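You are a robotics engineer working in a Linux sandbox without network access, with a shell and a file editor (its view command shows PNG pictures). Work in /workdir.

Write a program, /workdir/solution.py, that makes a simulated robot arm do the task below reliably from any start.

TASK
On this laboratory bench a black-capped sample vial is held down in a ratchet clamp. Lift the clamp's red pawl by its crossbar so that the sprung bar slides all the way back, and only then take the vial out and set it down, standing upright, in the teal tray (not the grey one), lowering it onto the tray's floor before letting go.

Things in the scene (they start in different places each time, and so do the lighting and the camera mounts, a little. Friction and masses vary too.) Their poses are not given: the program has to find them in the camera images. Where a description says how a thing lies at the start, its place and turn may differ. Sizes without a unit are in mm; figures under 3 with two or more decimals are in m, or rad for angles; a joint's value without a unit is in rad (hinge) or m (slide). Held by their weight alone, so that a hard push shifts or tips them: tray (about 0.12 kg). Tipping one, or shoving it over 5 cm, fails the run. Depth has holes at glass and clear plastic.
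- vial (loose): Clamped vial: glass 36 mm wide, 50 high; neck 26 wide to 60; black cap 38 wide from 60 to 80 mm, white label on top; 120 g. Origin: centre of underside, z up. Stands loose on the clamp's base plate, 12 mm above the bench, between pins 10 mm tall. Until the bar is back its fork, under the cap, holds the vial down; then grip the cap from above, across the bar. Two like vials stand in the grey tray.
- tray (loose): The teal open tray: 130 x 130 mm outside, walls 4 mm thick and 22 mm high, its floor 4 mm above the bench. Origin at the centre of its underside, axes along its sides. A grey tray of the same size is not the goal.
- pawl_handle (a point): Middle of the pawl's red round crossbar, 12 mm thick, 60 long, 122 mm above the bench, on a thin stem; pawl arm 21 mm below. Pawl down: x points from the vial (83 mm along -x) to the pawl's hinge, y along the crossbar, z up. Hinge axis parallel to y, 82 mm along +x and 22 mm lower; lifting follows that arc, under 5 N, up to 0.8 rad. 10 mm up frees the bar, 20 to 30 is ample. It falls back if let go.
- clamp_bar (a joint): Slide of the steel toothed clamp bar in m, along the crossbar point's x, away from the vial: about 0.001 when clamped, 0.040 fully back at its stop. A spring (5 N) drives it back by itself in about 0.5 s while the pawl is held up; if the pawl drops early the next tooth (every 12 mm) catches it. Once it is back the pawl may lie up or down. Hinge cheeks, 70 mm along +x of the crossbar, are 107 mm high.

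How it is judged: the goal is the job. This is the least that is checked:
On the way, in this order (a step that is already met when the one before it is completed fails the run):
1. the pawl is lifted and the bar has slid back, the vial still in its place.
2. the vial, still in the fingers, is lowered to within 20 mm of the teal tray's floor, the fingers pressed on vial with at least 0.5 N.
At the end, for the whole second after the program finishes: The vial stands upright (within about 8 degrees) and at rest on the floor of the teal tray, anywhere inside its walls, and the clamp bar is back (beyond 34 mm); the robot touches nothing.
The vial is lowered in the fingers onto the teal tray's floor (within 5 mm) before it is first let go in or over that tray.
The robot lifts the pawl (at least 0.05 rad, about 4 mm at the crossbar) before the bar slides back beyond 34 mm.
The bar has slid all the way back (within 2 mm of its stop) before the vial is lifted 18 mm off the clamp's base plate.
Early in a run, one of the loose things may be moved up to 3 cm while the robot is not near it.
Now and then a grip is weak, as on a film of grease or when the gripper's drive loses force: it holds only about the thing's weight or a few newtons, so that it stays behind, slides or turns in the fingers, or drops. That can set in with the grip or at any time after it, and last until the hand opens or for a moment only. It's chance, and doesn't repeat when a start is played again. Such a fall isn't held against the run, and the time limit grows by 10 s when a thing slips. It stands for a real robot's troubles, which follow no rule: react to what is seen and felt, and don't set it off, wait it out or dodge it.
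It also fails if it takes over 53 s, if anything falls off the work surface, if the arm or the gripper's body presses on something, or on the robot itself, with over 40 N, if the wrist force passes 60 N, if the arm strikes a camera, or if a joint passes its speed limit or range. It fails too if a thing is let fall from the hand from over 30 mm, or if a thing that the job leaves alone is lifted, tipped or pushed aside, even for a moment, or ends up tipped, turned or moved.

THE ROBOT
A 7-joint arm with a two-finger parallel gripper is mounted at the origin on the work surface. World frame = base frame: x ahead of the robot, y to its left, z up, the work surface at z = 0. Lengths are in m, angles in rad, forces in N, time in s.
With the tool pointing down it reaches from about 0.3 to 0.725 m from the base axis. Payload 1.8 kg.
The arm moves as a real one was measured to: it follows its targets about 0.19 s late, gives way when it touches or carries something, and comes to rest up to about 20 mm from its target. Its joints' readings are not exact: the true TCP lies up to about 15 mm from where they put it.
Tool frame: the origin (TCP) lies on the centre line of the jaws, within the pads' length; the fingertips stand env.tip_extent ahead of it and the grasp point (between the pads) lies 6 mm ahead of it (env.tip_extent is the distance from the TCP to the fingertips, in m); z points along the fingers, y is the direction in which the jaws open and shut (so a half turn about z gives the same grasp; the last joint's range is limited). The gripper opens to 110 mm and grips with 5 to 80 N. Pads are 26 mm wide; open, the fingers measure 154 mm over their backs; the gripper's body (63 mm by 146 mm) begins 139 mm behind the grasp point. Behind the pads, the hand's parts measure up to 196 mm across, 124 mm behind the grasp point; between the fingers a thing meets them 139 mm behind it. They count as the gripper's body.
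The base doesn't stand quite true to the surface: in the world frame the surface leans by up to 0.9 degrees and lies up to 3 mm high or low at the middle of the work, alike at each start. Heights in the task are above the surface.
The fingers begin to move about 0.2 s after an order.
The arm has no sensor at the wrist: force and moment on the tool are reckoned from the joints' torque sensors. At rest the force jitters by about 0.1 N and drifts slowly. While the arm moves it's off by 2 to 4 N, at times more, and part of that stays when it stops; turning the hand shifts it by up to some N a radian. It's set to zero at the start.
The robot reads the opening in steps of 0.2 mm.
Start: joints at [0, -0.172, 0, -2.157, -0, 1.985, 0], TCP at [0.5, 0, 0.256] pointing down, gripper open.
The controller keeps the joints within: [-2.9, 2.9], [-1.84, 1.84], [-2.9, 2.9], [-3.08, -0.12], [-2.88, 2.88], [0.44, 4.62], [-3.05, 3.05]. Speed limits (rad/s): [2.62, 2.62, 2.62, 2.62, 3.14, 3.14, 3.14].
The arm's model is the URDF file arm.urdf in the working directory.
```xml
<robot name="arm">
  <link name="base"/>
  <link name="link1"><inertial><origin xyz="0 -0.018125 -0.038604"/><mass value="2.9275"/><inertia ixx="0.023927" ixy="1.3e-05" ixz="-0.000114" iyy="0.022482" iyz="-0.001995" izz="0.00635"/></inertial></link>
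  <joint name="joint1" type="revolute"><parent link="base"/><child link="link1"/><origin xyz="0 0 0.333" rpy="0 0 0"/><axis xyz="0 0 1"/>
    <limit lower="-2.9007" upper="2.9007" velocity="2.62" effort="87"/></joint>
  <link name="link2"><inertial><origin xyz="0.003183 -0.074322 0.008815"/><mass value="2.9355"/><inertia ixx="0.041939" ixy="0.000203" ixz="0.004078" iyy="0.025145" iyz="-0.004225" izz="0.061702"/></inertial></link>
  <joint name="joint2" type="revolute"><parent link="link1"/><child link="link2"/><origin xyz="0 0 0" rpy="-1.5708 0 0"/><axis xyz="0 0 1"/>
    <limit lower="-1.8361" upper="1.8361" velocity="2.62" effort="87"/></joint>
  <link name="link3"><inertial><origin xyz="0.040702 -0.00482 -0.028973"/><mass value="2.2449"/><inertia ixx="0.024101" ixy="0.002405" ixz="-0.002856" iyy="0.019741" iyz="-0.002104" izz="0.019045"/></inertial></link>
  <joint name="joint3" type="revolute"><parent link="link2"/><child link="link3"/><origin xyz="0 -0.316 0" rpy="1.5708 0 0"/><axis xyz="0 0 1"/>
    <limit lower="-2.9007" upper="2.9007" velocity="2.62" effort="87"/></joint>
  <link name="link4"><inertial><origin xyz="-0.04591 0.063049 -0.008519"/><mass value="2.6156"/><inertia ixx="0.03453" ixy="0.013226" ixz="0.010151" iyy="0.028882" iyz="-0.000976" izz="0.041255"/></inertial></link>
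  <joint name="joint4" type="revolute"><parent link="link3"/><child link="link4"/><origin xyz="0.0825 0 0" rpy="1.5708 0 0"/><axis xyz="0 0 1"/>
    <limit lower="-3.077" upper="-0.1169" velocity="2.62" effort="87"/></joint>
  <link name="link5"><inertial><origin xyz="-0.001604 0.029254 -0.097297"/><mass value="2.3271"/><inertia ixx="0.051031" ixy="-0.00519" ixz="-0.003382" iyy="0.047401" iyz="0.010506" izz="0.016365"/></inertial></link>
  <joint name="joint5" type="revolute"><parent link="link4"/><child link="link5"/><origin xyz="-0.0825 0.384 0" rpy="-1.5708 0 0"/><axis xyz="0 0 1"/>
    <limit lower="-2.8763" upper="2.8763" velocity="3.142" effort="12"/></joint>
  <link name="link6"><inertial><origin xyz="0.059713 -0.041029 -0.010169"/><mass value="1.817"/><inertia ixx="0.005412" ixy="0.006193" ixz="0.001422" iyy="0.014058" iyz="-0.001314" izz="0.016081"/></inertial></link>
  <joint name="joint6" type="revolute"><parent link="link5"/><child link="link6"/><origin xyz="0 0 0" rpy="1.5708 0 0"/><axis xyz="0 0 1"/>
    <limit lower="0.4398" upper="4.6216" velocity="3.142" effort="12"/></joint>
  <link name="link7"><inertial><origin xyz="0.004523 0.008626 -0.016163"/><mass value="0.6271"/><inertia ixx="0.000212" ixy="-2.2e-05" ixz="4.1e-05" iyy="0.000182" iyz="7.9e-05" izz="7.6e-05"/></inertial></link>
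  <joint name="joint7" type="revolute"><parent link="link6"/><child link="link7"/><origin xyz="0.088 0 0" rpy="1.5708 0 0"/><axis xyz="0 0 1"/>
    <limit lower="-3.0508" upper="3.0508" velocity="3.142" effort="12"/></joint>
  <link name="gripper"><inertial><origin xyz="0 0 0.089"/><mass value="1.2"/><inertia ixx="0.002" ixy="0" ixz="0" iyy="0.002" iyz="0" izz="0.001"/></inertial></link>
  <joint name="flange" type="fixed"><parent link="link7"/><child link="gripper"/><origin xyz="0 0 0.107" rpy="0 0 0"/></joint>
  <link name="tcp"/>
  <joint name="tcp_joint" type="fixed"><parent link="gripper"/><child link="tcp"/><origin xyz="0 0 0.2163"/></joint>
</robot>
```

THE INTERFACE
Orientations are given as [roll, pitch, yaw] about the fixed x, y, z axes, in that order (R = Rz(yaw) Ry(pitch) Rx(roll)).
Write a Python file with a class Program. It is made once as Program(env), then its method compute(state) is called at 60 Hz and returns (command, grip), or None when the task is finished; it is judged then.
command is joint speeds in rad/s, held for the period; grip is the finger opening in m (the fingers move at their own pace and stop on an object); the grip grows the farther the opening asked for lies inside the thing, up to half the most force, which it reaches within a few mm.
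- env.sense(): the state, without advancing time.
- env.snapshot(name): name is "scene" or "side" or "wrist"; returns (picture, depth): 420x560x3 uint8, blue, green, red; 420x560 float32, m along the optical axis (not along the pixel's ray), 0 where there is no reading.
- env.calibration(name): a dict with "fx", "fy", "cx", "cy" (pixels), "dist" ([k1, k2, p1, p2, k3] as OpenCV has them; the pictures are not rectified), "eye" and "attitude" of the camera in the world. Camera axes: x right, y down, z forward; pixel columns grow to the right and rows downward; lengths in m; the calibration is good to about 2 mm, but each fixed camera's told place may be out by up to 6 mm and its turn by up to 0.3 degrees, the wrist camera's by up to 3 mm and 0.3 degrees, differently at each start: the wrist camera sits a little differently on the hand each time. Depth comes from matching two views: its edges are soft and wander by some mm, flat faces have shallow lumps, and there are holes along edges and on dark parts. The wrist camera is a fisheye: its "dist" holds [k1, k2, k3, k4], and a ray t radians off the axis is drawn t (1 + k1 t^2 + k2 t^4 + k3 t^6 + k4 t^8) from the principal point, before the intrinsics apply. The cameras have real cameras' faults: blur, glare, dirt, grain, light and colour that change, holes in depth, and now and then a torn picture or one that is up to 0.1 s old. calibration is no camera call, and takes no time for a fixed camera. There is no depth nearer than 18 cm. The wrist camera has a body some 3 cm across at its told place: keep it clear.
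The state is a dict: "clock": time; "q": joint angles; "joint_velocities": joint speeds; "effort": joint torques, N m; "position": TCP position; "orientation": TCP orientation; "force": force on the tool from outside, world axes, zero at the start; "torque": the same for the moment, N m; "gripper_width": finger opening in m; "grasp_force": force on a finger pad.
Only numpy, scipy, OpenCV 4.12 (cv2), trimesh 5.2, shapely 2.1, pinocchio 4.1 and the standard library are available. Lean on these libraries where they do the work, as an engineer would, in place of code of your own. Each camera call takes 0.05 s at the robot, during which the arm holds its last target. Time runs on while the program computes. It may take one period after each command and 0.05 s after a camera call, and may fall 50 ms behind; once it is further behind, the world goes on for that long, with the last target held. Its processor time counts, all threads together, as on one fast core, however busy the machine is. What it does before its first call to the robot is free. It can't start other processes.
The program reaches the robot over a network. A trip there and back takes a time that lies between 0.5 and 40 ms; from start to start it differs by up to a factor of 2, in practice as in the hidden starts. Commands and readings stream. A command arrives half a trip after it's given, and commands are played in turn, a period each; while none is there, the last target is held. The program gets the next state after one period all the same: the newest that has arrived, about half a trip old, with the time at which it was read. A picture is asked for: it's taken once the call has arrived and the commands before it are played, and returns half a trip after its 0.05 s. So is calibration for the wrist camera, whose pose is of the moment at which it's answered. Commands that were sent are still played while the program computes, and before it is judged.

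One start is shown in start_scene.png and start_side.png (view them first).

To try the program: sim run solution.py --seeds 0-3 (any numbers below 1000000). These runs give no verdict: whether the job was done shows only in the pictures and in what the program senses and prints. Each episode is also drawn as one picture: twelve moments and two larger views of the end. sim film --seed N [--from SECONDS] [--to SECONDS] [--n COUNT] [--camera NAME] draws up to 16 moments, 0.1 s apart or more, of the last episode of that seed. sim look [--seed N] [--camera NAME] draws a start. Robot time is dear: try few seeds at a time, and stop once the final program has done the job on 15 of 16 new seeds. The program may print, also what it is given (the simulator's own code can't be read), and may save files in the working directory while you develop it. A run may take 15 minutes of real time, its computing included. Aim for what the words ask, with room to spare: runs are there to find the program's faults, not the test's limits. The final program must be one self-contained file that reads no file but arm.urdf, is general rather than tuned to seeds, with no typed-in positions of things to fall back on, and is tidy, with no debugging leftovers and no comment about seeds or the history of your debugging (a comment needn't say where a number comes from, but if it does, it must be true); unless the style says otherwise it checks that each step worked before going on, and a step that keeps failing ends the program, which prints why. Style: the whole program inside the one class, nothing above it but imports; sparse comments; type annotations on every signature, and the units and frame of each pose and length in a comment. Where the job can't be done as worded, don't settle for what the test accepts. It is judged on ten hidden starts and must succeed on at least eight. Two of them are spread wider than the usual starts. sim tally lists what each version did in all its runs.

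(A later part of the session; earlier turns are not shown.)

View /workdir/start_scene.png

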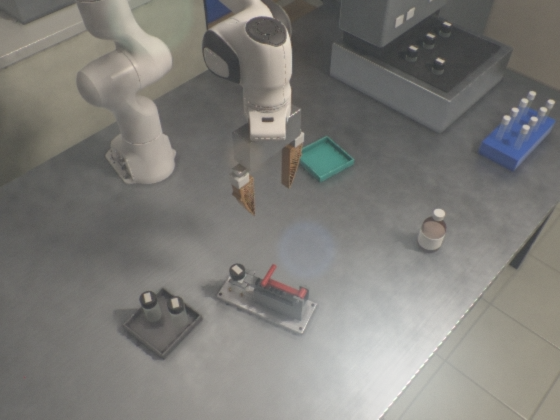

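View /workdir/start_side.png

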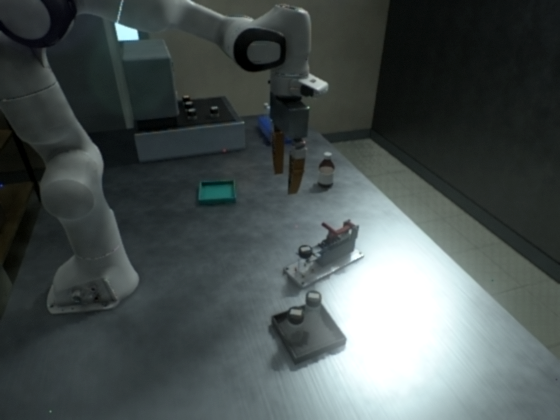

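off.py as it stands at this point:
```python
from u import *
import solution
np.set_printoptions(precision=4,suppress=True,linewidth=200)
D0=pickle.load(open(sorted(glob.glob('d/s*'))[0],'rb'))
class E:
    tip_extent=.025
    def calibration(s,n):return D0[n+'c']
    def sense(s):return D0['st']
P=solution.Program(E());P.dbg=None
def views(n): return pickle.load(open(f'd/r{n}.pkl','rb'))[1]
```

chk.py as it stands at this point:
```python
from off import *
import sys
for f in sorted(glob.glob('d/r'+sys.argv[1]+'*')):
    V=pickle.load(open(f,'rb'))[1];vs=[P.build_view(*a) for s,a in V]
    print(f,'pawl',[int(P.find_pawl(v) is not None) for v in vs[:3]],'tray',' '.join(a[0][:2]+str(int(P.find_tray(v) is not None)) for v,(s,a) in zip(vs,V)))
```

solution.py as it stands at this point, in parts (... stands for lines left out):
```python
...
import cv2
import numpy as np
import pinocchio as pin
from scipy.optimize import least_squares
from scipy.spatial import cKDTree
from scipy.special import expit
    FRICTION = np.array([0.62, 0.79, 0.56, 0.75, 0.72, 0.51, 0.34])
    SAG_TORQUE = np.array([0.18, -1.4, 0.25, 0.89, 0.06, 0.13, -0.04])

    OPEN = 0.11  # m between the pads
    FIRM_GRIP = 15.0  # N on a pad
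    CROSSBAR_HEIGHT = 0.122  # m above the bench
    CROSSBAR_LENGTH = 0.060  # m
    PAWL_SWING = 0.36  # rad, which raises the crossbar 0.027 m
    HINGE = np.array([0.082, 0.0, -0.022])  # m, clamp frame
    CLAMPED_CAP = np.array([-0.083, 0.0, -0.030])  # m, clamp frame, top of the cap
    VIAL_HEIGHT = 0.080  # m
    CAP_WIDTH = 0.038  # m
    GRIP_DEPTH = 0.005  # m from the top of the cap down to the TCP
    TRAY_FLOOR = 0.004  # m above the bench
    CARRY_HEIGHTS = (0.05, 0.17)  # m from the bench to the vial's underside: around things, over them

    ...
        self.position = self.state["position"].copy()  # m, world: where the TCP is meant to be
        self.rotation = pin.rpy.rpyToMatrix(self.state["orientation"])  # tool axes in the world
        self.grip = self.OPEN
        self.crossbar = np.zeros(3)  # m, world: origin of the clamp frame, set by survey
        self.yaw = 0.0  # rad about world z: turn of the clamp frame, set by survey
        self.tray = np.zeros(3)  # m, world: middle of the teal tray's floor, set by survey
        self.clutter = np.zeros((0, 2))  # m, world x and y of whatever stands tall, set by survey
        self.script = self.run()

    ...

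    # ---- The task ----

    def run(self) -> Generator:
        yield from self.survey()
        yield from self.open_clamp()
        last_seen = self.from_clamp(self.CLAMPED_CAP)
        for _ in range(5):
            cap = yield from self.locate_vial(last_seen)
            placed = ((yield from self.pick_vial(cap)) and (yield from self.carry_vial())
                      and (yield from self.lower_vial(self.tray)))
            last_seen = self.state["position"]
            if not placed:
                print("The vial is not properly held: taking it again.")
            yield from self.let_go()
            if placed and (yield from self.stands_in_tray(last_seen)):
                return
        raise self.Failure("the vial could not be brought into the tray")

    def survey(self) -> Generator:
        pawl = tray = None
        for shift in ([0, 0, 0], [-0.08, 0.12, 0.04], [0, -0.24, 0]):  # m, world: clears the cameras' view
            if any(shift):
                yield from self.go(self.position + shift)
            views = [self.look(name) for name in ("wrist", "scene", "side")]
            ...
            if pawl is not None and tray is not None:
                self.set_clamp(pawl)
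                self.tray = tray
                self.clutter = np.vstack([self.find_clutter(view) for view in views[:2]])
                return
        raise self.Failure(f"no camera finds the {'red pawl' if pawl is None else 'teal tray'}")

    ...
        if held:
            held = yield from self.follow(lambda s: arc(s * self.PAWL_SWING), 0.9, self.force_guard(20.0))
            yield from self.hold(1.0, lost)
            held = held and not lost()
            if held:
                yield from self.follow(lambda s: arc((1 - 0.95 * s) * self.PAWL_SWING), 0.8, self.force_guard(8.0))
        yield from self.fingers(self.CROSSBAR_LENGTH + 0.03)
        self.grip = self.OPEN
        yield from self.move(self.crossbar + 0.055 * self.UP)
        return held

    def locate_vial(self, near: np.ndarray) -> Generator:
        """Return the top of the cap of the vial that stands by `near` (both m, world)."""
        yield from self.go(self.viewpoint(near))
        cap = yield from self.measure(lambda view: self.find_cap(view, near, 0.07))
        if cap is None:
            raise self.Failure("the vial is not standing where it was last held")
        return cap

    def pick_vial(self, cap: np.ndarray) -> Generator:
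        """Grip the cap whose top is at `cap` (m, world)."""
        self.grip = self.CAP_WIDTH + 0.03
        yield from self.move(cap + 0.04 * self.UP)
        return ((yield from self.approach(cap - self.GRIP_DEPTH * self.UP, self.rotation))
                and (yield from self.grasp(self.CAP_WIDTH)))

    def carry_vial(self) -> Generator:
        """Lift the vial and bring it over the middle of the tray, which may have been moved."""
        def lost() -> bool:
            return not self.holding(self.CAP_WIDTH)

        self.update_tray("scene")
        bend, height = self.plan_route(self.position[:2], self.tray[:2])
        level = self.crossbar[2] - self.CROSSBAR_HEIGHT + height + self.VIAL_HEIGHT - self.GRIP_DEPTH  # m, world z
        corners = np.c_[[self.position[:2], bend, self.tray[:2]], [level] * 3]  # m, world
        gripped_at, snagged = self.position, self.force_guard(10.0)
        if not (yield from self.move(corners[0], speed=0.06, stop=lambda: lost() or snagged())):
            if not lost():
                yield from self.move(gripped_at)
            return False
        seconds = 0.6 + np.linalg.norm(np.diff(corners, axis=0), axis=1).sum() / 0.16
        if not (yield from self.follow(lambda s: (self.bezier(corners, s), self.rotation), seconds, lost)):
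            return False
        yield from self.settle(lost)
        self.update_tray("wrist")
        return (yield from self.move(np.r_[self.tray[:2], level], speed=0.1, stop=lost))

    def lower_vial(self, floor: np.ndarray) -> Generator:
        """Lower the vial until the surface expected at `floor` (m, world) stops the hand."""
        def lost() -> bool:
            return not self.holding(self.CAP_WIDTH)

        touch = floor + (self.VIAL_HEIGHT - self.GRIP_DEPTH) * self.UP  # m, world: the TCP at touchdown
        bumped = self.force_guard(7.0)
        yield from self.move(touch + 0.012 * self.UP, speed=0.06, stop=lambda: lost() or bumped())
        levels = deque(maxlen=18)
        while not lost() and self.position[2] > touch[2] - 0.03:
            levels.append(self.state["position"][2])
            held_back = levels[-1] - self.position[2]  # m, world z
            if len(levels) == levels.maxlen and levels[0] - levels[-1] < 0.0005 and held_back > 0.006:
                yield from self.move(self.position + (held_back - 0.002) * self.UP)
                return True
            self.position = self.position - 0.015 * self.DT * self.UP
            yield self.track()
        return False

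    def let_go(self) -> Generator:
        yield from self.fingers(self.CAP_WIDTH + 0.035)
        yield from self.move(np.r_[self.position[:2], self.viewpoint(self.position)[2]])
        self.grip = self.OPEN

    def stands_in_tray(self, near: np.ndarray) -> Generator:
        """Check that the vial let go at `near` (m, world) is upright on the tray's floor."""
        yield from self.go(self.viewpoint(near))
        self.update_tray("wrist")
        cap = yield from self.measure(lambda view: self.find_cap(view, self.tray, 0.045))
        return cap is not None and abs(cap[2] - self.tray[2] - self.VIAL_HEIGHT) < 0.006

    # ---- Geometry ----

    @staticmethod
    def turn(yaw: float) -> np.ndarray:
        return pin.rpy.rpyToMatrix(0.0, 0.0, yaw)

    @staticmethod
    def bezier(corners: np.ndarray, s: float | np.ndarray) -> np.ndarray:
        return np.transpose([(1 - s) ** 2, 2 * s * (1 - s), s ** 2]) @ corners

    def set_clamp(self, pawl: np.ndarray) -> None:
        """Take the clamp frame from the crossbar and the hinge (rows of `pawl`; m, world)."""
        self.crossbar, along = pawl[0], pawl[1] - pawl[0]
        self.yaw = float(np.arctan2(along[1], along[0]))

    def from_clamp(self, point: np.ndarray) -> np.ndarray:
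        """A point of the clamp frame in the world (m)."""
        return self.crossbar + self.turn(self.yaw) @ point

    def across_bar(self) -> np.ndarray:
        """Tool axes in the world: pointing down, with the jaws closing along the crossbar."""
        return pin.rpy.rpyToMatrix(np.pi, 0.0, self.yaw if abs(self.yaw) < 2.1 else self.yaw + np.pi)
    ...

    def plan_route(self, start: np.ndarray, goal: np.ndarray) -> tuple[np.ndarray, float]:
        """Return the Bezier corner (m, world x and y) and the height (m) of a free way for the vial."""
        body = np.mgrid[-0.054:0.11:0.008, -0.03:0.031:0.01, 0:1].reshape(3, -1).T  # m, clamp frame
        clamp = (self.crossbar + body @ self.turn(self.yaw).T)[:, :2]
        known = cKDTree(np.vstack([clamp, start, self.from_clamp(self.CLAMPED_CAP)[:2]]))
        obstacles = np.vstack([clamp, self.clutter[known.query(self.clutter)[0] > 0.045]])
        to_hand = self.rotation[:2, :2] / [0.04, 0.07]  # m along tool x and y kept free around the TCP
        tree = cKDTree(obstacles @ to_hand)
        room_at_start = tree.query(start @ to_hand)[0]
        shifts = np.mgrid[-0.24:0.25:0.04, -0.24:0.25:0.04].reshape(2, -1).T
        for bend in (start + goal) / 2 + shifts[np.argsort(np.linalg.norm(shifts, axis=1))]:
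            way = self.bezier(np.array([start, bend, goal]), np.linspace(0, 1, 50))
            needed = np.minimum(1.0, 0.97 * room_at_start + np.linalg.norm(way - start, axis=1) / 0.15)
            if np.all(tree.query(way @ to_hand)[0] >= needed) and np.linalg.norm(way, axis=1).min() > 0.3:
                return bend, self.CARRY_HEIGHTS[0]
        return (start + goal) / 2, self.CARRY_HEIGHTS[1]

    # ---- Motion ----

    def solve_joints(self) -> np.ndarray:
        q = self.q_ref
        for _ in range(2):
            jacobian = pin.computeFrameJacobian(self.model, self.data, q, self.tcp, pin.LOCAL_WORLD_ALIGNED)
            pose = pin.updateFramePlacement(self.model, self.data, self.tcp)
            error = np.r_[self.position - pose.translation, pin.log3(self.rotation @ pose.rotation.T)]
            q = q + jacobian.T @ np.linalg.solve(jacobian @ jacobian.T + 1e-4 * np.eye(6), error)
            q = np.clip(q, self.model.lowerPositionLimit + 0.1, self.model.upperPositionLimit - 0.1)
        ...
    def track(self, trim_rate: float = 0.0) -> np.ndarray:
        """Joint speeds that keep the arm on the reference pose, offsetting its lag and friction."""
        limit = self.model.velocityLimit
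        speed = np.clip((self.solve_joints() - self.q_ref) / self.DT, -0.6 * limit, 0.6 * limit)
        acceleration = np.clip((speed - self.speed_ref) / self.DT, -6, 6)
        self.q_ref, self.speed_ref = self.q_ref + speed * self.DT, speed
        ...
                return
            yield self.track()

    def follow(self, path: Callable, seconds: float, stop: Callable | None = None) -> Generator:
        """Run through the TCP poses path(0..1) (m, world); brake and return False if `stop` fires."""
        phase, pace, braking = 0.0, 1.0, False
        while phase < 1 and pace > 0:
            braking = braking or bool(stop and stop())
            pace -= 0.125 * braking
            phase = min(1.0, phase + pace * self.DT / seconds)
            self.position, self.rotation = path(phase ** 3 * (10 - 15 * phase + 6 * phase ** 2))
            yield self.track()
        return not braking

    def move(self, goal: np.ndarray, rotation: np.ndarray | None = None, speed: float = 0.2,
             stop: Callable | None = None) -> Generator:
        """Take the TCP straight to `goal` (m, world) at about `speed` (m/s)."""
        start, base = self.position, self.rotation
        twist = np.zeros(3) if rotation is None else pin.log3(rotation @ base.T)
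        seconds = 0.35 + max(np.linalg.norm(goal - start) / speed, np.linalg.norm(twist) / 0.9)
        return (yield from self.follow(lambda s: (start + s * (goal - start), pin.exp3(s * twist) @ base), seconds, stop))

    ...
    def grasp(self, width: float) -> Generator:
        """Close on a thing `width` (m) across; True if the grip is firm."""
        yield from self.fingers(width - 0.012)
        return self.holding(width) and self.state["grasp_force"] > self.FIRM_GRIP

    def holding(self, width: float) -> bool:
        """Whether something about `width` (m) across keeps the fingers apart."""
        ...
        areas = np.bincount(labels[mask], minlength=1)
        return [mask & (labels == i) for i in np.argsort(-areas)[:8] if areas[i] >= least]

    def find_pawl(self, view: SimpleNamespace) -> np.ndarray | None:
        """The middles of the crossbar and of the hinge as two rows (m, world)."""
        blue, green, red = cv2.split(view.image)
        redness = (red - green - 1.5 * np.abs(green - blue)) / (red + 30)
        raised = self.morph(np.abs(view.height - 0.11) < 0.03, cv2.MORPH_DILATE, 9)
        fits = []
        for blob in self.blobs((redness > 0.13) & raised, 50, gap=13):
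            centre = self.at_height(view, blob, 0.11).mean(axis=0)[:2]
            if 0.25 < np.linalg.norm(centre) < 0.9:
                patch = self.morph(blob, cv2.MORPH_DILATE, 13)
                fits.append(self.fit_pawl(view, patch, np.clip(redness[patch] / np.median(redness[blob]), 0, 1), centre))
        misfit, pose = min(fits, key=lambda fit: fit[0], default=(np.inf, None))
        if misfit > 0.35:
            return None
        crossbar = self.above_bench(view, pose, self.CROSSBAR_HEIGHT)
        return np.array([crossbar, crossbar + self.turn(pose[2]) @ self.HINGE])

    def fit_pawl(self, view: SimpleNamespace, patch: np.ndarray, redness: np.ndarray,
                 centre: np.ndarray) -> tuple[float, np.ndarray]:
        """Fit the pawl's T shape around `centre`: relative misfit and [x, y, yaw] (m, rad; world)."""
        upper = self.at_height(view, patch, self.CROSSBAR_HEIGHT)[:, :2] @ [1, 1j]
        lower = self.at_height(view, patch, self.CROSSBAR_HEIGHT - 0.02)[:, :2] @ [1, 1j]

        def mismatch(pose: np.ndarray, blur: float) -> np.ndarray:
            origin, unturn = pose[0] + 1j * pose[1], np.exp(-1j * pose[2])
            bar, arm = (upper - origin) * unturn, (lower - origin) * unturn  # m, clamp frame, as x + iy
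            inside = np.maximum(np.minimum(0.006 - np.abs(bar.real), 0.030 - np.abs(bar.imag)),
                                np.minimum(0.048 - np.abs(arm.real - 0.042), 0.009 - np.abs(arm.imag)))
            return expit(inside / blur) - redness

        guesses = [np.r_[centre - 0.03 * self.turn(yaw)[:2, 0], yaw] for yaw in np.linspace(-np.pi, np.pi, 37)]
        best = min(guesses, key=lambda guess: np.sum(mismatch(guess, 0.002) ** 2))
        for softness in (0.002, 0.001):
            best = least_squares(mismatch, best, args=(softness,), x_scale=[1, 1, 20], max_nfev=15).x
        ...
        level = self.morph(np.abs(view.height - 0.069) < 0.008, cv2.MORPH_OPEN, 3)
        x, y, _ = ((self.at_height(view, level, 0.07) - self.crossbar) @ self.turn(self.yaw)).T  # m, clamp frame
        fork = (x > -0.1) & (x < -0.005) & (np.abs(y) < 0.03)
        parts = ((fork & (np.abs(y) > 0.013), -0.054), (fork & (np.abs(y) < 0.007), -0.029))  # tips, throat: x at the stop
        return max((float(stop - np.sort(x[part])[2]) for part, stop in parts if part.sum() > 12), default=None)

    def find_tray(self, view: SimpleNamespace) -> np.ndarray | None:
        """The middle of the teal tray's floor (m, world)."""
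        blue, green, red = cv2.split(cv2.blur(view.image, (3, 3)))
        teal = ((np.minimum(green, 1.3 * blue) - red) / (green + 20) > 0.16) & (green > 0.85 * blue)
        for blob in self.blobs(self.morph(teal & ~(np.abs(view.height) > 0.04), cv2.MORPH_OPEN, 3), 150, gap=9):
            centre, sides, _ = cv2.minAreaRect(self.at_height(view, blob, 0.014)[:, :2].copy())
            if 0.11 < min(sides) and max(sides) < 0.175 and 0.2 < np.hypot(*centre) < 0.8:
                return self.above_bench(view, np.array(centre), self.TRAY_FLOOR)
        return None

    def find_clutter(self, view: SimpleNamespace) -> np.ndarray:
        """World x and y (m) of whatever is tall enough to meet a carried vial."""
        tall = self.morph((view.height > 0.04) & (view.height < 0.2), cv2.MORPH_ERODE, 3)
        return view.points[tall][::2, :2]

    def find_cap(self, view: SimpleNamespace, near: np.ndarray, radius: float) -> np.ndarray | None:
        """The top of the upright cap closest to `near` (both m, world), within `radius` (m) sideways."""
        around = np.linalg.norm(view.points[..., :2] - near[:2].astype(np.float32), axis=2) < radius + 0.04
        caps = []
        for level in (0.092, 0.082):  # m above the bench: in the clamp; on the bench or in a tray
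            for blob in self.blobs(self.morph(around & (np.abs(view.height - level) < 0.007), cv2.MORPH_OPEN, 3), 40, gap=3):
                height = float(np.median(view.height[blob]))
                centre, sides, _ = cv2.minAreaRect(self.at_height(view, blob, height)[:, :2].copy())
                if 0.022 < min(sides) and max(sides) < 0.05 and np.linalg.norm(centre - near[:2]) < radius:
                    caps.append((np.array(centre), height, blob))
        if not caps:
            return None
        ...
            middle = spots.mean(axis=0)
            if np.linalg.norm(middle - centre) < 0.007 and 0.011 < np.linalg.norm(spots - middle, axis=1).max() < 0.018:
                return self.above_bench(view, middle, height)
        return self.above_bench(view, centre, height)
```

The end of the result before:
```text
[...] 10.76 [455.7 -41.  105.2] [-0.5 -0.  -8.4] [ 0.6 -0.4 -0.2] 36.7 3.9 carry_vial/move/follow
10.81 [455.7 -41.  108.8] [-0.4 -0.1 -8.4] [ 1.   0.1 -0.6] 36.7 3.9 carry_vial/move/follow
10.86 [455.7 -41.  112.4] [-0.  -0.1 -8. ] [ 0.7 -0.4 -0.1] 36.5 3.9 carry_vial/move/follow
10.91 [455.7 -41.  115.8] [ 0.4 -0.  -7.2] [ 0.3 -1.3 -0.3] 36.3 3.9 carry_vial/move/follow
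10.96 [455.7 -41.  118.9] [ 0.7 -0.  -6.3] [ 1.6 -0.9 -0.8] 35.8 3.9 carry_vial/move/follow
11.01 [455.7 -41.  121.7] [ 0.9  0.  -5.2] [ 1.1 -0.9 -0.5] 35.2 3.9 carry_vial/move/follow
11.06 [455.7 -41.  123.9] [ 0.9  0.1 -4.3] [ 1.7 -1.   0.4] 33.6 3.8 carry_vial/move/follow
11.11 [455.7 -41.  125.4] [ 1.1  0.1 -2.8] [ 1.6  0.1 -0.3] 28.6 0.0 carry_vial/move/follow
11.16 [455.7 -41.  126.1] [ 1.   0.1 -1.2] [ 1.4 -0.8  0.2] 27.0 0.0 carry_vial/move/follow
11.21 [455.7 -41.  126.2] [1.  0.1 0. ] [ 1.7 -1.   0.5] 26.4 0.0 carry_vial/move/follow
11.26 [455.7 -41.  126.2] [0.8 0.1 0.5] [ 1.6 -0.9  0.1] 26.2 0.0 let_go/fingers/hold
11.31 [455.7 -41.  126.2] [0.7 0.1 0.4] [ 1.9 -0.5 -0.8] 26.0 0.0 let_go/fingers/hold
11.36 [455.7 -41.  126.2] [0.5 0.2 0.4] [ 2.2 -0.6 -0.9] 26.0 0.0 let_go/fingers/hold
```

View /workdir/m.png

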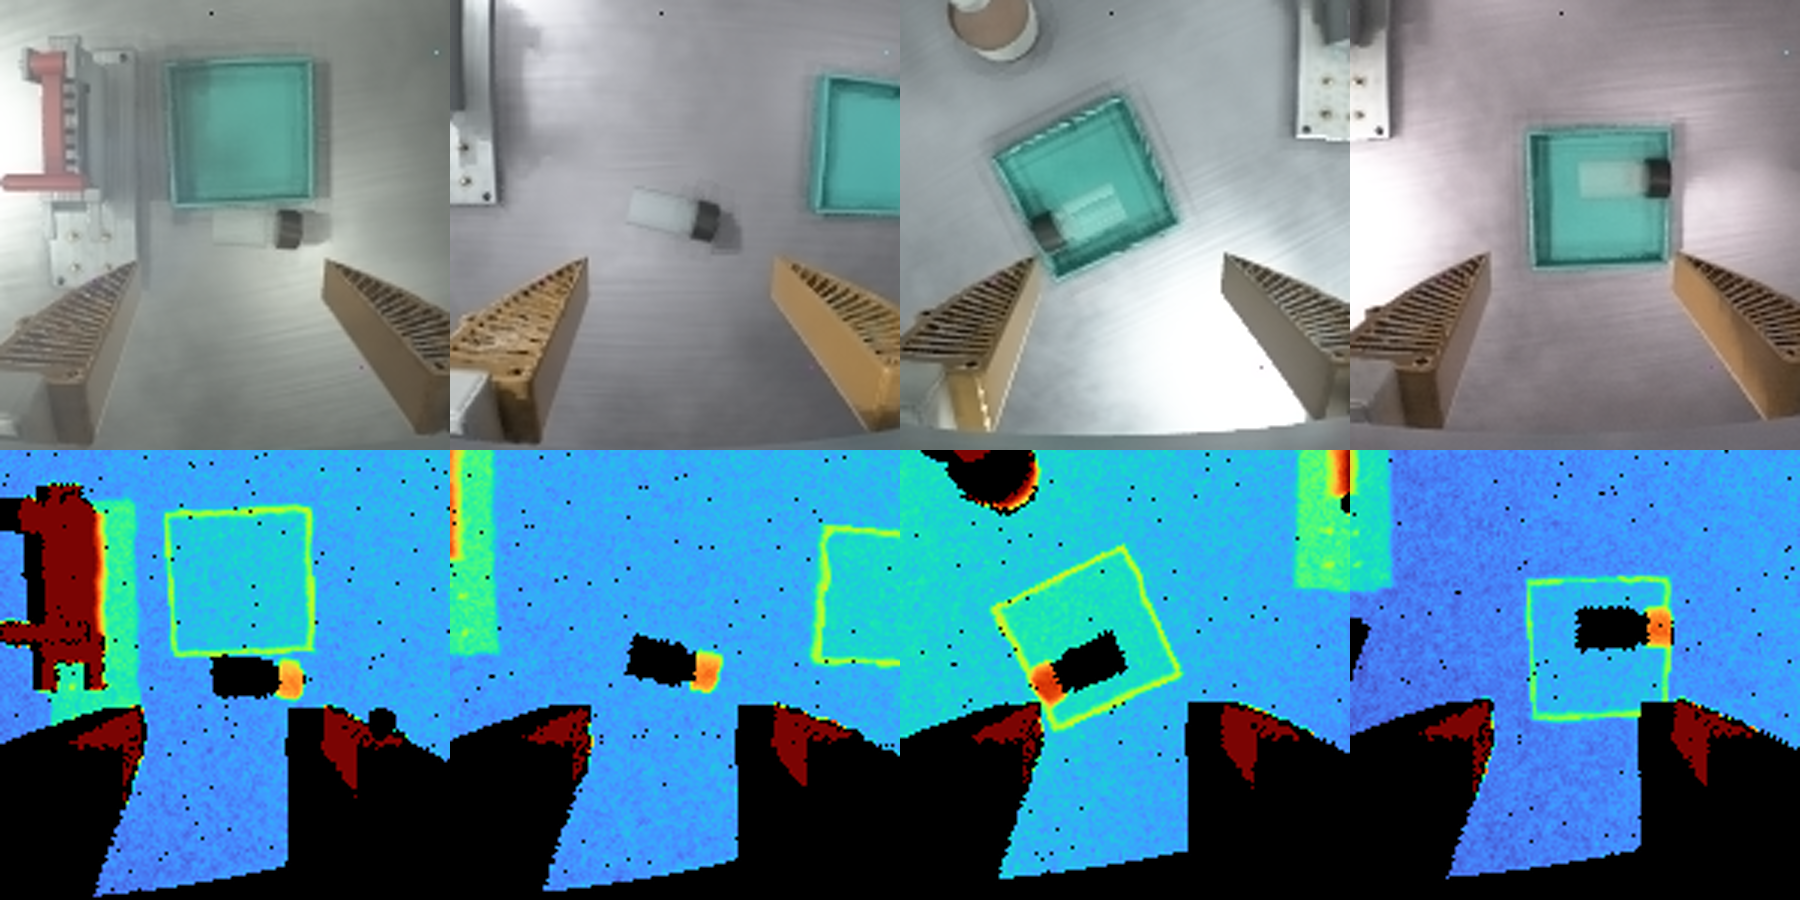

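```bash
cd /workdir; cp solution.py v1.py; cat > ed.py <<'E'
import re
s=open('solution.py').read()
def fn(name,new):
    global s
    m=re.search(r'    def %s\(.*?(?=\n    def |\n    @|\n    # ----|\Z)'%name,s,re.S);assert m,name
    s=s[:m.start()]+new.strip('\n')+'\n'+s[m.end():]
def rp(a,b):
    global s
    assert s.count(a)==1,a;s=s.replace(a,b)
def save(): open('solution.py','w').write(s)
E
cat > e1.py <<'E'
from ed import *
fn('run','''
    def run(self) -> Generator:
        yield from self.survey()
        yield from self.open_clamp()
        last_seen = self.from_clamp(self.CLAMPED_CAP)
        for _ in range(5):
            cap, fallen = yield from self.locate_vial(last_seen)
            if fallen is None:
                brought = (yield from self.pick_vial(cap)) and (yield from self.carry_vial())
            else:
                brought = yield from self.fetch_fallen_vial(fallen)
            placed = brought and (yield from self.lower_vial(self.tray))
            last_seen = self.state["position"]
            if not placed:
                print("The grip on the vial is weak or lost: taking it again.")
            yield from self.let_go()
            if placed and (yield from self.stands_in_tray(last_seen)):
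                return
        raise self.Failure("the vial could not be stood in the tray")
''')
rp('''                self.clutter = np.vstack([self.find_clutter(view) for view in views[:2]])
''','''                tall = np.vstack([self.find_tall_things(view) for view in views[:2]])
                self.clutter = tall[cKDTree(self.clamp_outline(-0.1)).query(tall)[0] > 0.04]
''')
rp("of whatever stands tall, set","of other tall things, set")
rp('''        self.crossbar = np.zeros(3)''','''        self.hang = np.zeros(3)  # m, world axes: from the TCP to the underside of the held, upright vial
        self.crossbar = np.zeros(3)''')
rp('''            held = held and not lost()
            if held:
                yield from self.follow(lambda s: arc((1 - 0.95 * s) * self.PAWL_SWING), 0.8, self.force_guard(8.0))
''','''            held = held and self.firm() and not lost()
            if not lost():
                yield from self.move(*arc(0.02), speed=0.06, stop=self.force_guard(8.0))
''')
fn('locate_vial','''
    def locate_vial(self, near: np.ndarray) -> Generator:
        """Seek the vial by `near` (m, world): (find_cap's result, None) or (None, find_fallen_vial's)."""
        for back, radius in ((0.0, 0.07), (0.1, 0.2)):  # m along tool -x; m around `near`
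            yield from self.go(self.viewpoint(near - back * self.rotation[:, 0]))
            fallen = self.first_found(lambda view: self.find_fallen_vial(view, near),
                                      [self.look("wrist") for _ in range(2)])
            if fallen is not None:
                yield from self.go(self.viewpoint(fallen[0] - 0.03 * self.rotation[:, 0]))
                fallen = yield from self.measure(lambda view: self.find_fallen_vial(view, near))
                if fallen is not None:
                    return None, fallen
                yield from self.go(self.viewpoint(near))
            cap = yield from self.measure(lambda view: self.find_cap(view, near, radius))
            if cap is not None:
                return cap, None
        raise self.Failure("the vial is nowhere to be seen")
''')
rp('''        yield from self.move(cap + 0.04 * self.UP)
''','''        self.hang = (self.GRIP_DEPTH - self.VIAL_HEIGHT) * self.UP
        yield from self.move(np.r_[cap[:2], self.position[2] - 0.02])
''')
fn('carry_vial','''
    def carry_vial(self) -> Generator:
        """Lift the vial and bring it over the tray; set it down on the way if the grip weakens."""
        self.update_tray()
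        bend, height = self.plan_route(self.position[:2], self.tray[:2])
        bench = self.crossbar[2] - self.CROSSBAR_HEIGHT  # m, world z
        corners = np.c_[[self.position[:2], bend, self.tray[:2]], [bench + height - self.hang[2]] * 3]  # m, world
        things = cKDTree(np.vstack([self.clamp_outline(-0.06), self.clutter, self.tray[:2]]))

        def give_up() -> bool:
            return self.vial_lost() or (not self.firm() and things.query(self.position[:2])[0] > 0.13)

        gripped_at, snagged = self.position, self.force_guard(10.0)
        if not (yield from self.move(corners[0], speed=0.06, stop=lambda: snagged() or not self.firm())):
            if not self.vial_lost():
                yield from self.approach(gripped_at, self.rotation)
            return False
        way = self.bezier(corners)
        travel = np.r_[0, np.cumsum(np.linalg.norm(np.diff(way, axis=0), axis=1) + 1e-9)]  # m along the way
        along = make_interp_spline(travel / travel[-1], way)
        if not (yield from self.follow(lambda s: (along(s), self.rotation), 0.6 + travel[-1] / 0.12, give_up)):
            if not self.vial_lost():
                yield from self.lower_vial(np.r_[self.position[:2], bench])
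            return False
        return (yield from self.centre_over_tray())

    def fetch_fallen_vial(self, fallen: np.ndarray) -> Generator:
        """Take a lying vial (see find_fallen_vial) with the hand aslant and turn it upright over the tray."""
        print("The vial has fallen over: standing it up.")
        middle, cap, pinch = fallen
        axis = (cap - middle) / np.linalg.norm(cap - middle)
        self.update_tray()
        over_vial, over_tray = pinch + 0.2 * self.UP, self.tray + 0.22 * self.UP
        taking, putting = self.plan_righting(pinch, axis, over_vial, over_tray)
        inset = self.env.tip_extent - 0.008  # m along tool z from the TCP to the vial's axis
        self.hang = inset * putting[:, 2] - self.VIAL_HEIGHT / 2 * self.UP
        self.grip = self.NARROW
        yield from self.move(over_vial, taking)
        yield from self.move(pinch - inset * taking[:, 2] + 0.045 * self.UP, stop=self.force_guard(10.0))
        if not ((yield from self.approach(pinch - inset * taking[:, 2], taking)) and (yield from self.grasp(self.CAP_WIDTH))):
            return False
        for goal, rotation in ((over_vial, taking), (over_tray, putting), (self.tray + 0.05 * self.UP - self.hang, putting)):
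            if not (yield from self.move(goal, rotation, stop=self.vial_lost)):
                return False
        return (yield from self.centre_over_tray())

    def centre_over_tray(self) -> Generator:
        """Look again, as the tray may have been moved, and bring the vial over its middle."""
        yield from self.settle(self.vial_lost)
        self.update_tray()
        return (yield from self.move(np.r_[(self.tray - self.hang)[:2], self.position[2]], speed=0.06, stop=self.vial_lost))
''')
fn('lower_vial','''
    def lower_vial(self, floor: np.ndarray) -> Generator:
        """Lower the vial until the surface expected at `floor` (m, world) stops the hand."""
        touch = floor - self.hang  # m, world: the TCP at touchdown
        bumped = self.force_guard(6.0)
        yield from self.move(touch + 0.012 * self.UP, speed=0.05, stop=lambda: self.vial_lost() or bumped())
        levels = deque(maxlen=18)
        while not self.vial_lost() and self.position[2] > touch[2] - 0.025:
            levels.append(self.state["position"][2])
            held_back = levels[-1] - self.position[2]  # m, world z
            if len(levels) == levels.maxlen and levels[0] - levels[-1] < 0.001 and held_back > 0.006:
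                yield from self.move(self.position + (held_back - 0.002) * self.UP)
                return True
            self.position = self.position - 0.015 * self.DT * self.UP
            yield self.track()
        return False
''')
fn('let_go','''
    def let_go(self) -> Generator:
        """Open the fingers, draw them out along their length and point the hand down again."""
        yield from self.fingers(self.CAP_WIDTH + 0.035)
        downward = pin.rpy.rpyToMatrix(np.pi, 0.0, pin.rpy.matrixToRpy(self.rotation)[2])
        aslant = self.rotation[2, 2] > -0.999
        if aslant:
            yield from self.move(self.position - 0.04 * self.rotation[:, 2])
        yield from self.move(np.r_[self.position[:2], max(self.position[2], self.viewpoint(self.position)[2])])
        self.grip = self.OPEN
        if aslant:
            yield from self.move(self.position, downward)
''')
fn('bezier','''
    def bezier(corners: np.ndarray) -> np.ndarray:
        s = np.linspace(0, 1, 50)
        return np.c_[(1 - s) ** 2, 2 * s * (1 - s), s ** 2] @ corners
''')
rp('''        body = np.mgrid[-0.054:0.11:0.008, -0.03:0.031:0.01, 0:1].reshape(3, -1).T  # m, clamp frame
        clamp = (self.crossbar + body @ self.turn(self.yaw).T)[:, :2]
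        known = cKDTree(np.vstack([clamp, start, self.from_clamp(self.CLAMPED_CAP)[:2]]))
        obstacles = np.vstack([clamp, self.clutter[known.query(self.clutter)[0] > 0.045]])
''','''        obstacles = np.vstack([self.clamp_outline(self.FORK_TIPS), self.clutter])
''')
rp("goal]), np.linspace(0, 1, 50))","goal]))")
rp('''    def across_bar(''','''    def clamp_outline(self, front: float) -> np.ndarray:
        """World x and y (m) of points covering the clamp's tall parts from `front` (m, clamp x) on."""
        grid = np.mgrid[front:0.11:0.008, -0.03:0.031:0.01, 0:1].reshape(3, -1).T
        return (self.crossbar + grid @ self.turn(self.yaw).T)[:, :2]

    def across_bar(''')
rp('''    # ---- Motion''','''    def plan_righting(self, pinch: np.ndarray, axis: np.ndarray, over_vial: np.ndarray,
                      over_tray: np.ndarray) -> tuple[np.ndarray, np.ndarray]:
        """Tool axes for taking a vial that lies along `axis` and for standing it up (points: m, world)."""
        obstacles = cKDTree(np.vstack([self.clamp_outline(self.FORK_TIPS), self.clutter]))

        def clear(position: np.ndarray, rotation: np.ndarray) -> bool:
            hand = position + self.HAND_POINTS @ rotation.T
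            return bool(np.all(obstacles.query(hand[hand[:, 2] < 0.16, :2])[0] > 0.03))

        heading, slope = np.arctan2(axis[1], axis[0]), np.arcsin(axis[2])
        stand = self.tray + 0.05 * self.UP
        for slant in (0.7, 0.5, 0.3):  # rad from the vertical, towards the cap
            plans = []
            for roll in (np.eye(3), self.turn(np.pi)):
                taking = pin.rpy.rpyToMatrix(np.pi, slant, heading) @ roll
                for yaw in np.arange(12) * np.pi / 6:
                    putting = pin.rpy.rpyToMatrix(np.pi, slant + slope - np.pi / 2, yaw) @ roll
                    if clear(pinch, taking) and clear(stand, putting):
                        poses = [(over_vial, taking), (pinch, taking), (over_vial, taking), (over_tray, putting), (stand, putting)]
                        plans.append((self.rehearse(poses), taking, putting))
            travel, *best = min(plans, key=lambda plan: plan[0], default=(np.inf,))
            if np.isfinite(travel):
                return tuple(best)
        raise self.Failure("the fallen vial lies where the hand cannot take it")

    def rehearse(self, poses: list[tuple[np.ndarray, np.ndarray]]) -> float:
        """Joint travel (rad) through the TCP poses (m, world); infinite if the arm cannot follow them."""
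        q, start, base, travel = self.q_ref, self.position, self.rotation, 0.0
        for goal, rotation in poses:
            twist = pin.log3(rotation @ base.T)
            for s in np.linspace(0, 1, 5 + int(6 * np.linalg.norm(twist)))[1:]:
                position = start + s * (goal - start)
                before, q = q, self.solve_joints(q, position, pin.exp3(s * twist) @ base)
                travel += np.linalg.norm(q - before)
                pin.framesForwardKinematics(self.model, self.data, q)
                margin = np.minimum(q - self.model.lowerPositionLimit, self.model.upperPositionLimit - q).min()
                missed = np.linalg.norm(self.data.oMf[self.tcp].translation - position) > 0.003
                stretched, folded = q[3] > -0.8, np.linalg.norm(self.data.oMf[self.flange].translation[:2]) < 0.28
                if margin < 0.15 or missed or stretched or folded:
                    return np.inf
            start, base = goal, rotation
        return travel

    # ---- Motion''')
rp('''    def solve_joints(self) -> np.ndarray:
        q = self.q_ref
''','''    def solve_joints(self, q: np.ndarray, position: np.ndarray, rotation: np.ndarray) -> np.ndarray:
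        """Joint angles (rad) close to `q` for a nearby TCP pose (m, world)."""
''')
rp("np.r_[self.position - pose.translation, pin.log3(self.rotation @","np.r_[position - pose.translation, pin.log3(rotation @")
rp('''        speed = np.clip((self.solve_joints() - self.q_ref) / self.DT,''','''        wanted = self.solve_joints(self.q_ref, self.position, self.rotation)
        speed = np.clip((wanted - self.q_ref) / self.DT,''')
fn('follow','''
    def follow(self, path: Callable, seconds: float, stop: Callable | None = None) -> Generator:
        """Run through the TCP poses path(0..1) (m, world); brake and return False if `stop` fires."""
        times = np.arange(self.DT / 2, seconds, self.DT)
        ramp = np.minimum(1, np.minimum(times, seconds - times) / min(0.6, seconds / 2))
        steps = ramp ** 2 * (3 - 2 * ramp)
        progress, pace = 0.0, 1.0
        for step in steps / steps.sum():
            if pace < 1 or (stop and stop()):
                pace -= 0.125
            if pace <= 0:
                break
            progress += pace * step
            self.position, self.rotation = path(progress)
            yield self.track()
        return pace == 1
''')
rp('''self.holding(width) and self.state["grasp_force"] > self.FIRM_GRIP
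''','''self.holding(width) and self.firm()

    def firm(self) -> bool:
        return self.state["grasp_force"] > self.FIRM_GRIP

    def vial_lost(self) -> bool:
        return not self.holding(self.CAP_WIDTH)
''')
fn('update_tray','''
    def update_tray(self) -> None:
        """Find the tray anew if a camera sees it; its height always comes from the wrist camera."""
        wrist = self.look("wrist")
        found = self.find_tray(wrist)
        for name in ("wrist", "scene", "side"):
            if found is None:
                found = self.find_tray(self.look(name))
        plausible = found is not None and np.linalg.norm(found - self.tray) < 0.08
        self.tray = self.above_bench(wrist, found if plausible else self.tray, self.TRAY_FLOOR)
''')
rp('self.update_tray("wrist")','self.update_tray()')
rp('''    def find_pawl(''','''    @staticmethod
    def fit_shape(inside: Callable, seen: np.ndarray, guesses: list[np.ndarray]) -> tuple[float, np.ndarray]:
        """Fit a flat shape to pixel scores in 0..1: relative misfit and [x, y, yaw] (m, rad; world).

        inside(origin, unturn) gives each pixel's depth (m) within the shape, with x + iy for points.
        """
        def mismatch(pose: np.ndarray, blur: float) -> np.ndarray:
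            return expit(inside(pose[0] + 1j * pose[1], np.exp(-1j * pose[2])) / blur) - seen

        best = min(guesses, key=lambda guess: np.sum(mismatch(guess, 0.002) ** 2))
        for softness in (0.002, 0.001):
            best = least_squares(mismatch, best, args=(softness,), x_scale=[1, 1, 20], max_nfev=15).x
        return float(np.sum(mismatch(best, 0.001) ** 2) / np.sum(seen ** 2)), best

    def find_pawl(''')
rp('''        fits = []
        for blob in self.blobs((redness > 0.13) & raised, 50, gap=13):
            centre = self.at_height(view, blob, 0.11).mean(axis=0)[:2]
            if 0.25 < np.linalg.norm(centre) < 0.9:
                patch = self.morph(blob, cv2.MORPH_DILATE, 13)
''','''        mask, fits = (redness > 0.13) & raised, []
        for blob in self.blobs(mask, 50, gap=13) + self.blobs(mask, 50, gap=35):  # dirt can split the pawl
            centre = self.at_height(view, blob, 0.11).mean(axis=0)[:2]
            if 0.25 < np.linalg.norm(centre) < 0.9:
                patch = self.morph(blob, cv2.MORPH_DILATE, 17)
''')
rp("if misfit > 0.35:","if misfit > 0.4:")
fn('fit_pawl','''
    def fit_pawl(self, view: SimpleNamespace, patch: np.ndarray, redness: np.ndarray,
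                 centre: np.ndarray) -> tuple[float, np.ndarray]:
        """Fit the T of crossbar and arm around `centre` (m, world x and y)."""
        upper = self.at_height(view, patch, self.CROSSBAR_HEIGHT)[:, :2] @ [1, 1j]
        lower = self.at_height(view, patch, self.CROSSBAR_HEIGHT - 0.02)[:, :2] @ [1, 1j]

        def inside(origin: complex, unturn: complex) -> np.ndarray:
            bar, arm = (upper - origin) * unturn, (lower - origin) * unturn  # m, clamp frame
            return np.maximum(np.minimum(0.006 - np.abs(bar.real), 0.030 - np.abs(bar.imag)),
                              np.minimum(0.048 - np.abs(arm.real - 0.042), 0.009 - np.abs(arm.imag)))

        guesses = [np.r_[centre - 0.03 * self.turn(yaw)[:2, 0], yaw] for yaw in np.linspace(-np.pi, np.pi, 37)]
        return self.fit_shape(inside, redness, guesses)
''')
fn('find_tray','''
    def find_tray(self, view: SimpleNamespace) -> np.ndarray | None:
        """The middle of the teal tray's floor (m, world); up to half of the tray may be hidden."""
        blue, green, red = cv2.split(cv2.blur(view.image, (3, 3)))
        teal = ((np.minimum(green, 1.3 * blue) - red) / (green + 20) > 0.16) & (green > 0.85 * blue)
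        for blob in self.blobs(self.morph(teal & ~(np.abs(view.height) > 0.04), cv2.MORPH_OPEN, 3), 150, gap=9):
            outline = cv2.convexHull(self.at_height(view, blob, 0.018)[:, :2].copy())
            centre = np.array(cv2.minAreaRect(outline)[0])
            if not (0.5 < cv2.contourArea(outline) / self.TRAY_WIDTH ** 2 < 2 and 0.2 < np.linalg.norm(centre) < 0.85):
                continue
            patch = blob | (self.morph(blob, cv2.MORPH_DILATE, 21) & (np.abs(view.height) < 0.008))
            spots = self.at_height(view, patch, 0.018)[:, :2] @ [1, 1j]

            def inside(origin: complex, unturn: complex) -> np.ndarray:
                local = (spots - origin) * unturn  # m, tray frame
                return self.TRAY_WIDTH / 2 - np.maximum(np.abs(local.real), np.abs(local.imag))

            misfit, pose = self.fit_shape(inside, 1.0 * blob[patch], [np.r_[centre, yaw] for yaw in np.arange(8) * np.pi / 16])
            if misfit < 0.3:
                return self.above_bench(view, pose, self.TRAY_FLOOR)
        return None
''')
rp("def find_clutter","def find_tall_things")
rp('''0.013), -0.054), (fork & (np.abs(y) < 0.007), -0.029))  # tips, throat: x at the stop''','''0.013), self.FORK_TIPS), (fork & (np.abs(y) < 0.007), self.FORK_THROAT))''')
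rp('''    VIAL_HEIGHT = ''','''    FORK_TIPS, FORK_THROAT = -0.054, -0.029  # m, clamp x, with the bar at its stop
    VIAL_HEIGHT = ''')
rp('''    TRAY_FLOOR = ''','''    TRAY_WIDTH = 0.130  # m
    TRAY_FLOOR = ''')
rp('''    OPEN = 0.11  # m between the pads
''','''    # m, tool frame: the outer parts of the gripper's body, the fingers and the wrist camera.
    HAND_POINTS = np.array([[x, y, -0.13] for x in (-0.03, 0.03) for y in (-0.09, -0.045, 0.0, 0.045, 0.09)]
                           + [[0.0, -0.04, -0.07], [0.0, 0.04, -0.07], [0.09, -0.02, -0.2]])
    OPEN, NARROW = 0.11, 0.06  # m between the pads
''')
rp('''                if 0.022 < min(sides) and max(sides) < 0.05 and np.linalg.norm(centre - near[:2]) < radius:
''','''                other_vial = np.sum(np.linalg.norm(self.clutter - centre, axis=1) < 0.025) > 10
                if 0.022 < min(sides) and max(sides) < 0.05 and np.linalg.norm(centre - near[:2]) < radius and not other_vial:
''')
rp('''        return self.above_bench(view, centre, height)
''','''        return self.above_bench(view, centre, height)

    def find_fallen_vial(self, view: SimpleNamespace, near: np.ndarray) -> np.ndarray | None:
        """A vial lying by `near`, seen as a low cap beside the hole that its glass leaves in the depth.

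        Rows (m, world): its middle, its cap's middle, and where to centre the jaws to miss a wall.
        """
        around = np.linalg.norm(view.points[..., :2] - near[:2].astype(np.float32), axis=2) < 0.3
        holes = self.morph(np.isnan(view.height), cv2.MORPH_OPEN, 5)
        for blob in self.blobs(self.morph(around & (np.abs(view.height - 0.045) < 0.017), cv2.MORPH_OPEN, 3), 25):
            height = float(np.percentile(view.height[blob], 85)) - self.CAP_WIDTH / 2
            centre, sides, _ = cv2.minAreaRect(self.at_height(view, blob, height + 0.01)[:, :2].copy())
            if min(sides) > 0.034 or not 0.022 < max(sides) < 0.048:
                continue
            middle_height = (height + min(height, 0.022)) / 2
            for hole in self.blobs(holes & self.morph(blob, cv2.MORPH_DILATE, 71), 80):
                glass, size, _ = cv2.minAreaRect(self.at_height(view, hole, middle_height)[:, :2].copy())
                along = np.subtract(centre, glass)
                if 0.026 < min(size) < 0.048 and 0.045 < max(size) < 0.08 and 0.028 < np.linalg.norm(along) < 0.055:
                    middle = self.above_bench(view, glass + 0.25 * along, middle_height)
                    axes = self.turn(np.arctan2(along[1], along[0]))
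                    x, y, _ = ((view.points[around & (view.height > 0.014)] - middle) @ axes).T  # m; x towards the cap
                    beside = y[(np.abs(x) < 0.02) & (np.abs(y) > 0.018) & (np.abs(y) < 0.045)]
                    wall = np.median(beside) if len(beside) > 12 else np.inf
                    shift = -np.sign(wall) * np.clip(self.NARROW / 2 + 0.012 - abs(wall), 0, 0.019)
                    return np.array([middle, self.above_bench(view, np.array(centre), height), middle + shift * axes[:, 1]])
        return None
''')
rp("from scipy.optimize","from scipy.interpolate import make_interp_spline\nfrom scipy.optimize")
save()
E
python3 e1.py; cat > chk.py <<'E'
from off import *
import sys,time
for f in sorted(glob.glob('d/r'+sys.argv[1]+'*')):
    V=pickle.load(open(f,'rb'))[1];vs=[P.build_view(*a) for s,a in V]
    T=[P.find_tray(v) for v in vs];t0=[t for t in T if t is not None][-1]
    print(f,'pawl',[int(P.find_pawl(v) is not None) for v in vs[:5]],'tray',' '.join(a[0][:2]+('-' if t is None else '%.0f'%(1e3*np.linalg.norm((t-t0)[:2]))) for t,(s,a) in zip(T,V)))
    F=[P.find_fallen_vial(v,s['position']) for v,(s,a) in zip(vs,V) if a[0]=='wrist']
    for x in [x for x in F if x is not None][::3]:print('    ',x.ravel())
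E
python3 chk.py 6; python3 chk.py 0
```

```text
d/r625784456046.pkl pawl [1, 1, 0, 1, 1] tray wr19 sc11 si14 wr17 wr17 wr11 wr12 wr11 wr11 sc- sc- sc- wr1 wr0 wr0 wr0
d/r625784459931.pkl pawl [1, 1, 0, 1, 1] tray wr10 sc27 si31 wr23 wr23 wr23 wr27 wr26 wr26 wr24 wr18 wr- wr- wr- wr- sc10 wr2 wr2 wr2 wr0 wr0 wr0
d/r625785362833.pkl pawl [1, 1, 1, 1, 1] tray wr- sc24 si21 wr- wr- wr9 wr9 wr9 wr9 sc7 wr3 wr3 wr3 wr0 wr0 wr0
d/r625787263513.pkl pawl [1, 1, 0, 1, 1] tray wr20 sc34 si- wr- wr- wr13 wr13 wr12 wr12 sc17 wr0 wr0 wr0 wr0
d/r655267676039.pkl pawl [1, 1, 0, 1, 1] tray wr8 sc10 si24 wr25 wr25 wr31 wr31 wr31 wr31 sc9 wr2 wr2 wr3 wr0 wr0 wr0
d/r655563320243.pkl pawl [1, 1, 1, 1, 1] tray wr10 sc29 si31 wr5 wr5 wr6 wr6 wr6 wr6 sc19 wr2 wr0 wr0 wr0
d/r656239017066.pkl pawl [1, 1, 1, 1, 1] tray wr5 sc18 si- wr- wr- wr- wr- wr- wr- sc6 wr1 wr0 wr0 wr0
d/r666392360857.pkl pawl [1, 1, 1, 1, 1] tray wr52 sc45 si- wr50 wr51 wr38 wr38 wr37 wr37 sc22 wr1 wr0 wr0 wr0
d/r009629658308.pkl pawl [1, 1, 1, 1, 1] tray wr- sc23 si20 wr- wr- wr8 wr8 wr8 wr8 sc7 wr8 wr8 sc7 wr1 wr1 wr1 wr2 wr2 wr2 wr0 wr0 wr0
     [ 0.3386 -0.2939  0.0253  0.3365 -0.3234  0.0259  0.3476 -0.2946  0.0253]
     [ 0.3365 -0.2952  0.0254  0.335  -0.3249  0.0262  0.3365 -0.2952  0.0254]
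     [ 0.3379 -0.295   0.0253  0.3363 -0.3249  0.0259  0.3561 -0.296   0.0253]
d/r009633035374.pkl pawl [1, 1, 1, 1, 1] tray wr11 sc18 si17 wr13 wr5 wr4 wr4 wr4 wr4 sc17 wr2 wr2 wr2 wr1 wr1 wr1 wr0 wr0 wr0
     [ 0.4339 -0.2034  0.0222  0.4259 -0.2325  0.0225  0.4177 -0.1989  0.0222]
     [ 0.4329 -0.203   0.0224  0.4248 -0.2315  0.0227  0.4168 -0.1984  0.0224]
     [ 0.4346 -0.203   0.0229  0.4276 -0.2324  0.0231  0.4162 -0.1986  0.0229]
d/r009633720512.pkl pawl [1, 1, 0, 1, 1] tray wr20 sc34 si- wr- wr- wr12 wr12 wr11 wr11 sc17 wr1 wr0 wr0 wr1 wr1 wr0 wr0 wr0 wr0
     [0.6212 0.3101 0.0308 0.622  0.3401 0.0314 0.6212 0.3101 0.0308]
     [0.6214 0.3101 0.0303 0.6221 0.341  0.0306 0.6355 0.3097 0.0303]
     [0.6218 0.31   0.0308 0.6246 0.3418 0.0316 0.6218 0.31   0.0308]
d/r009637615171.pkl pawl [1, 1, 0, 1, 1] tray wr24 sc26 si32 wr26 wr26 wr19 wr19 wr19 wr19 sc5 wr1 wr1 wr1 wr3 wr3 wr3 wr0 wr0 wr0
     [ 0.4476 -0.1576  0.0239  0.4424 -0.1883  0.024   0.4476 -0.1576  0.0239]
     [ 0.4473 -0.1574  0.0228  0.4408 -0.1877  0.023   0.4473 -0.1574  0.0228]
     [ 0.4487 -0.1569  0.0236  0.4435 -0.1855  0.0237  0.4487 -0.1569  0.0236]
```

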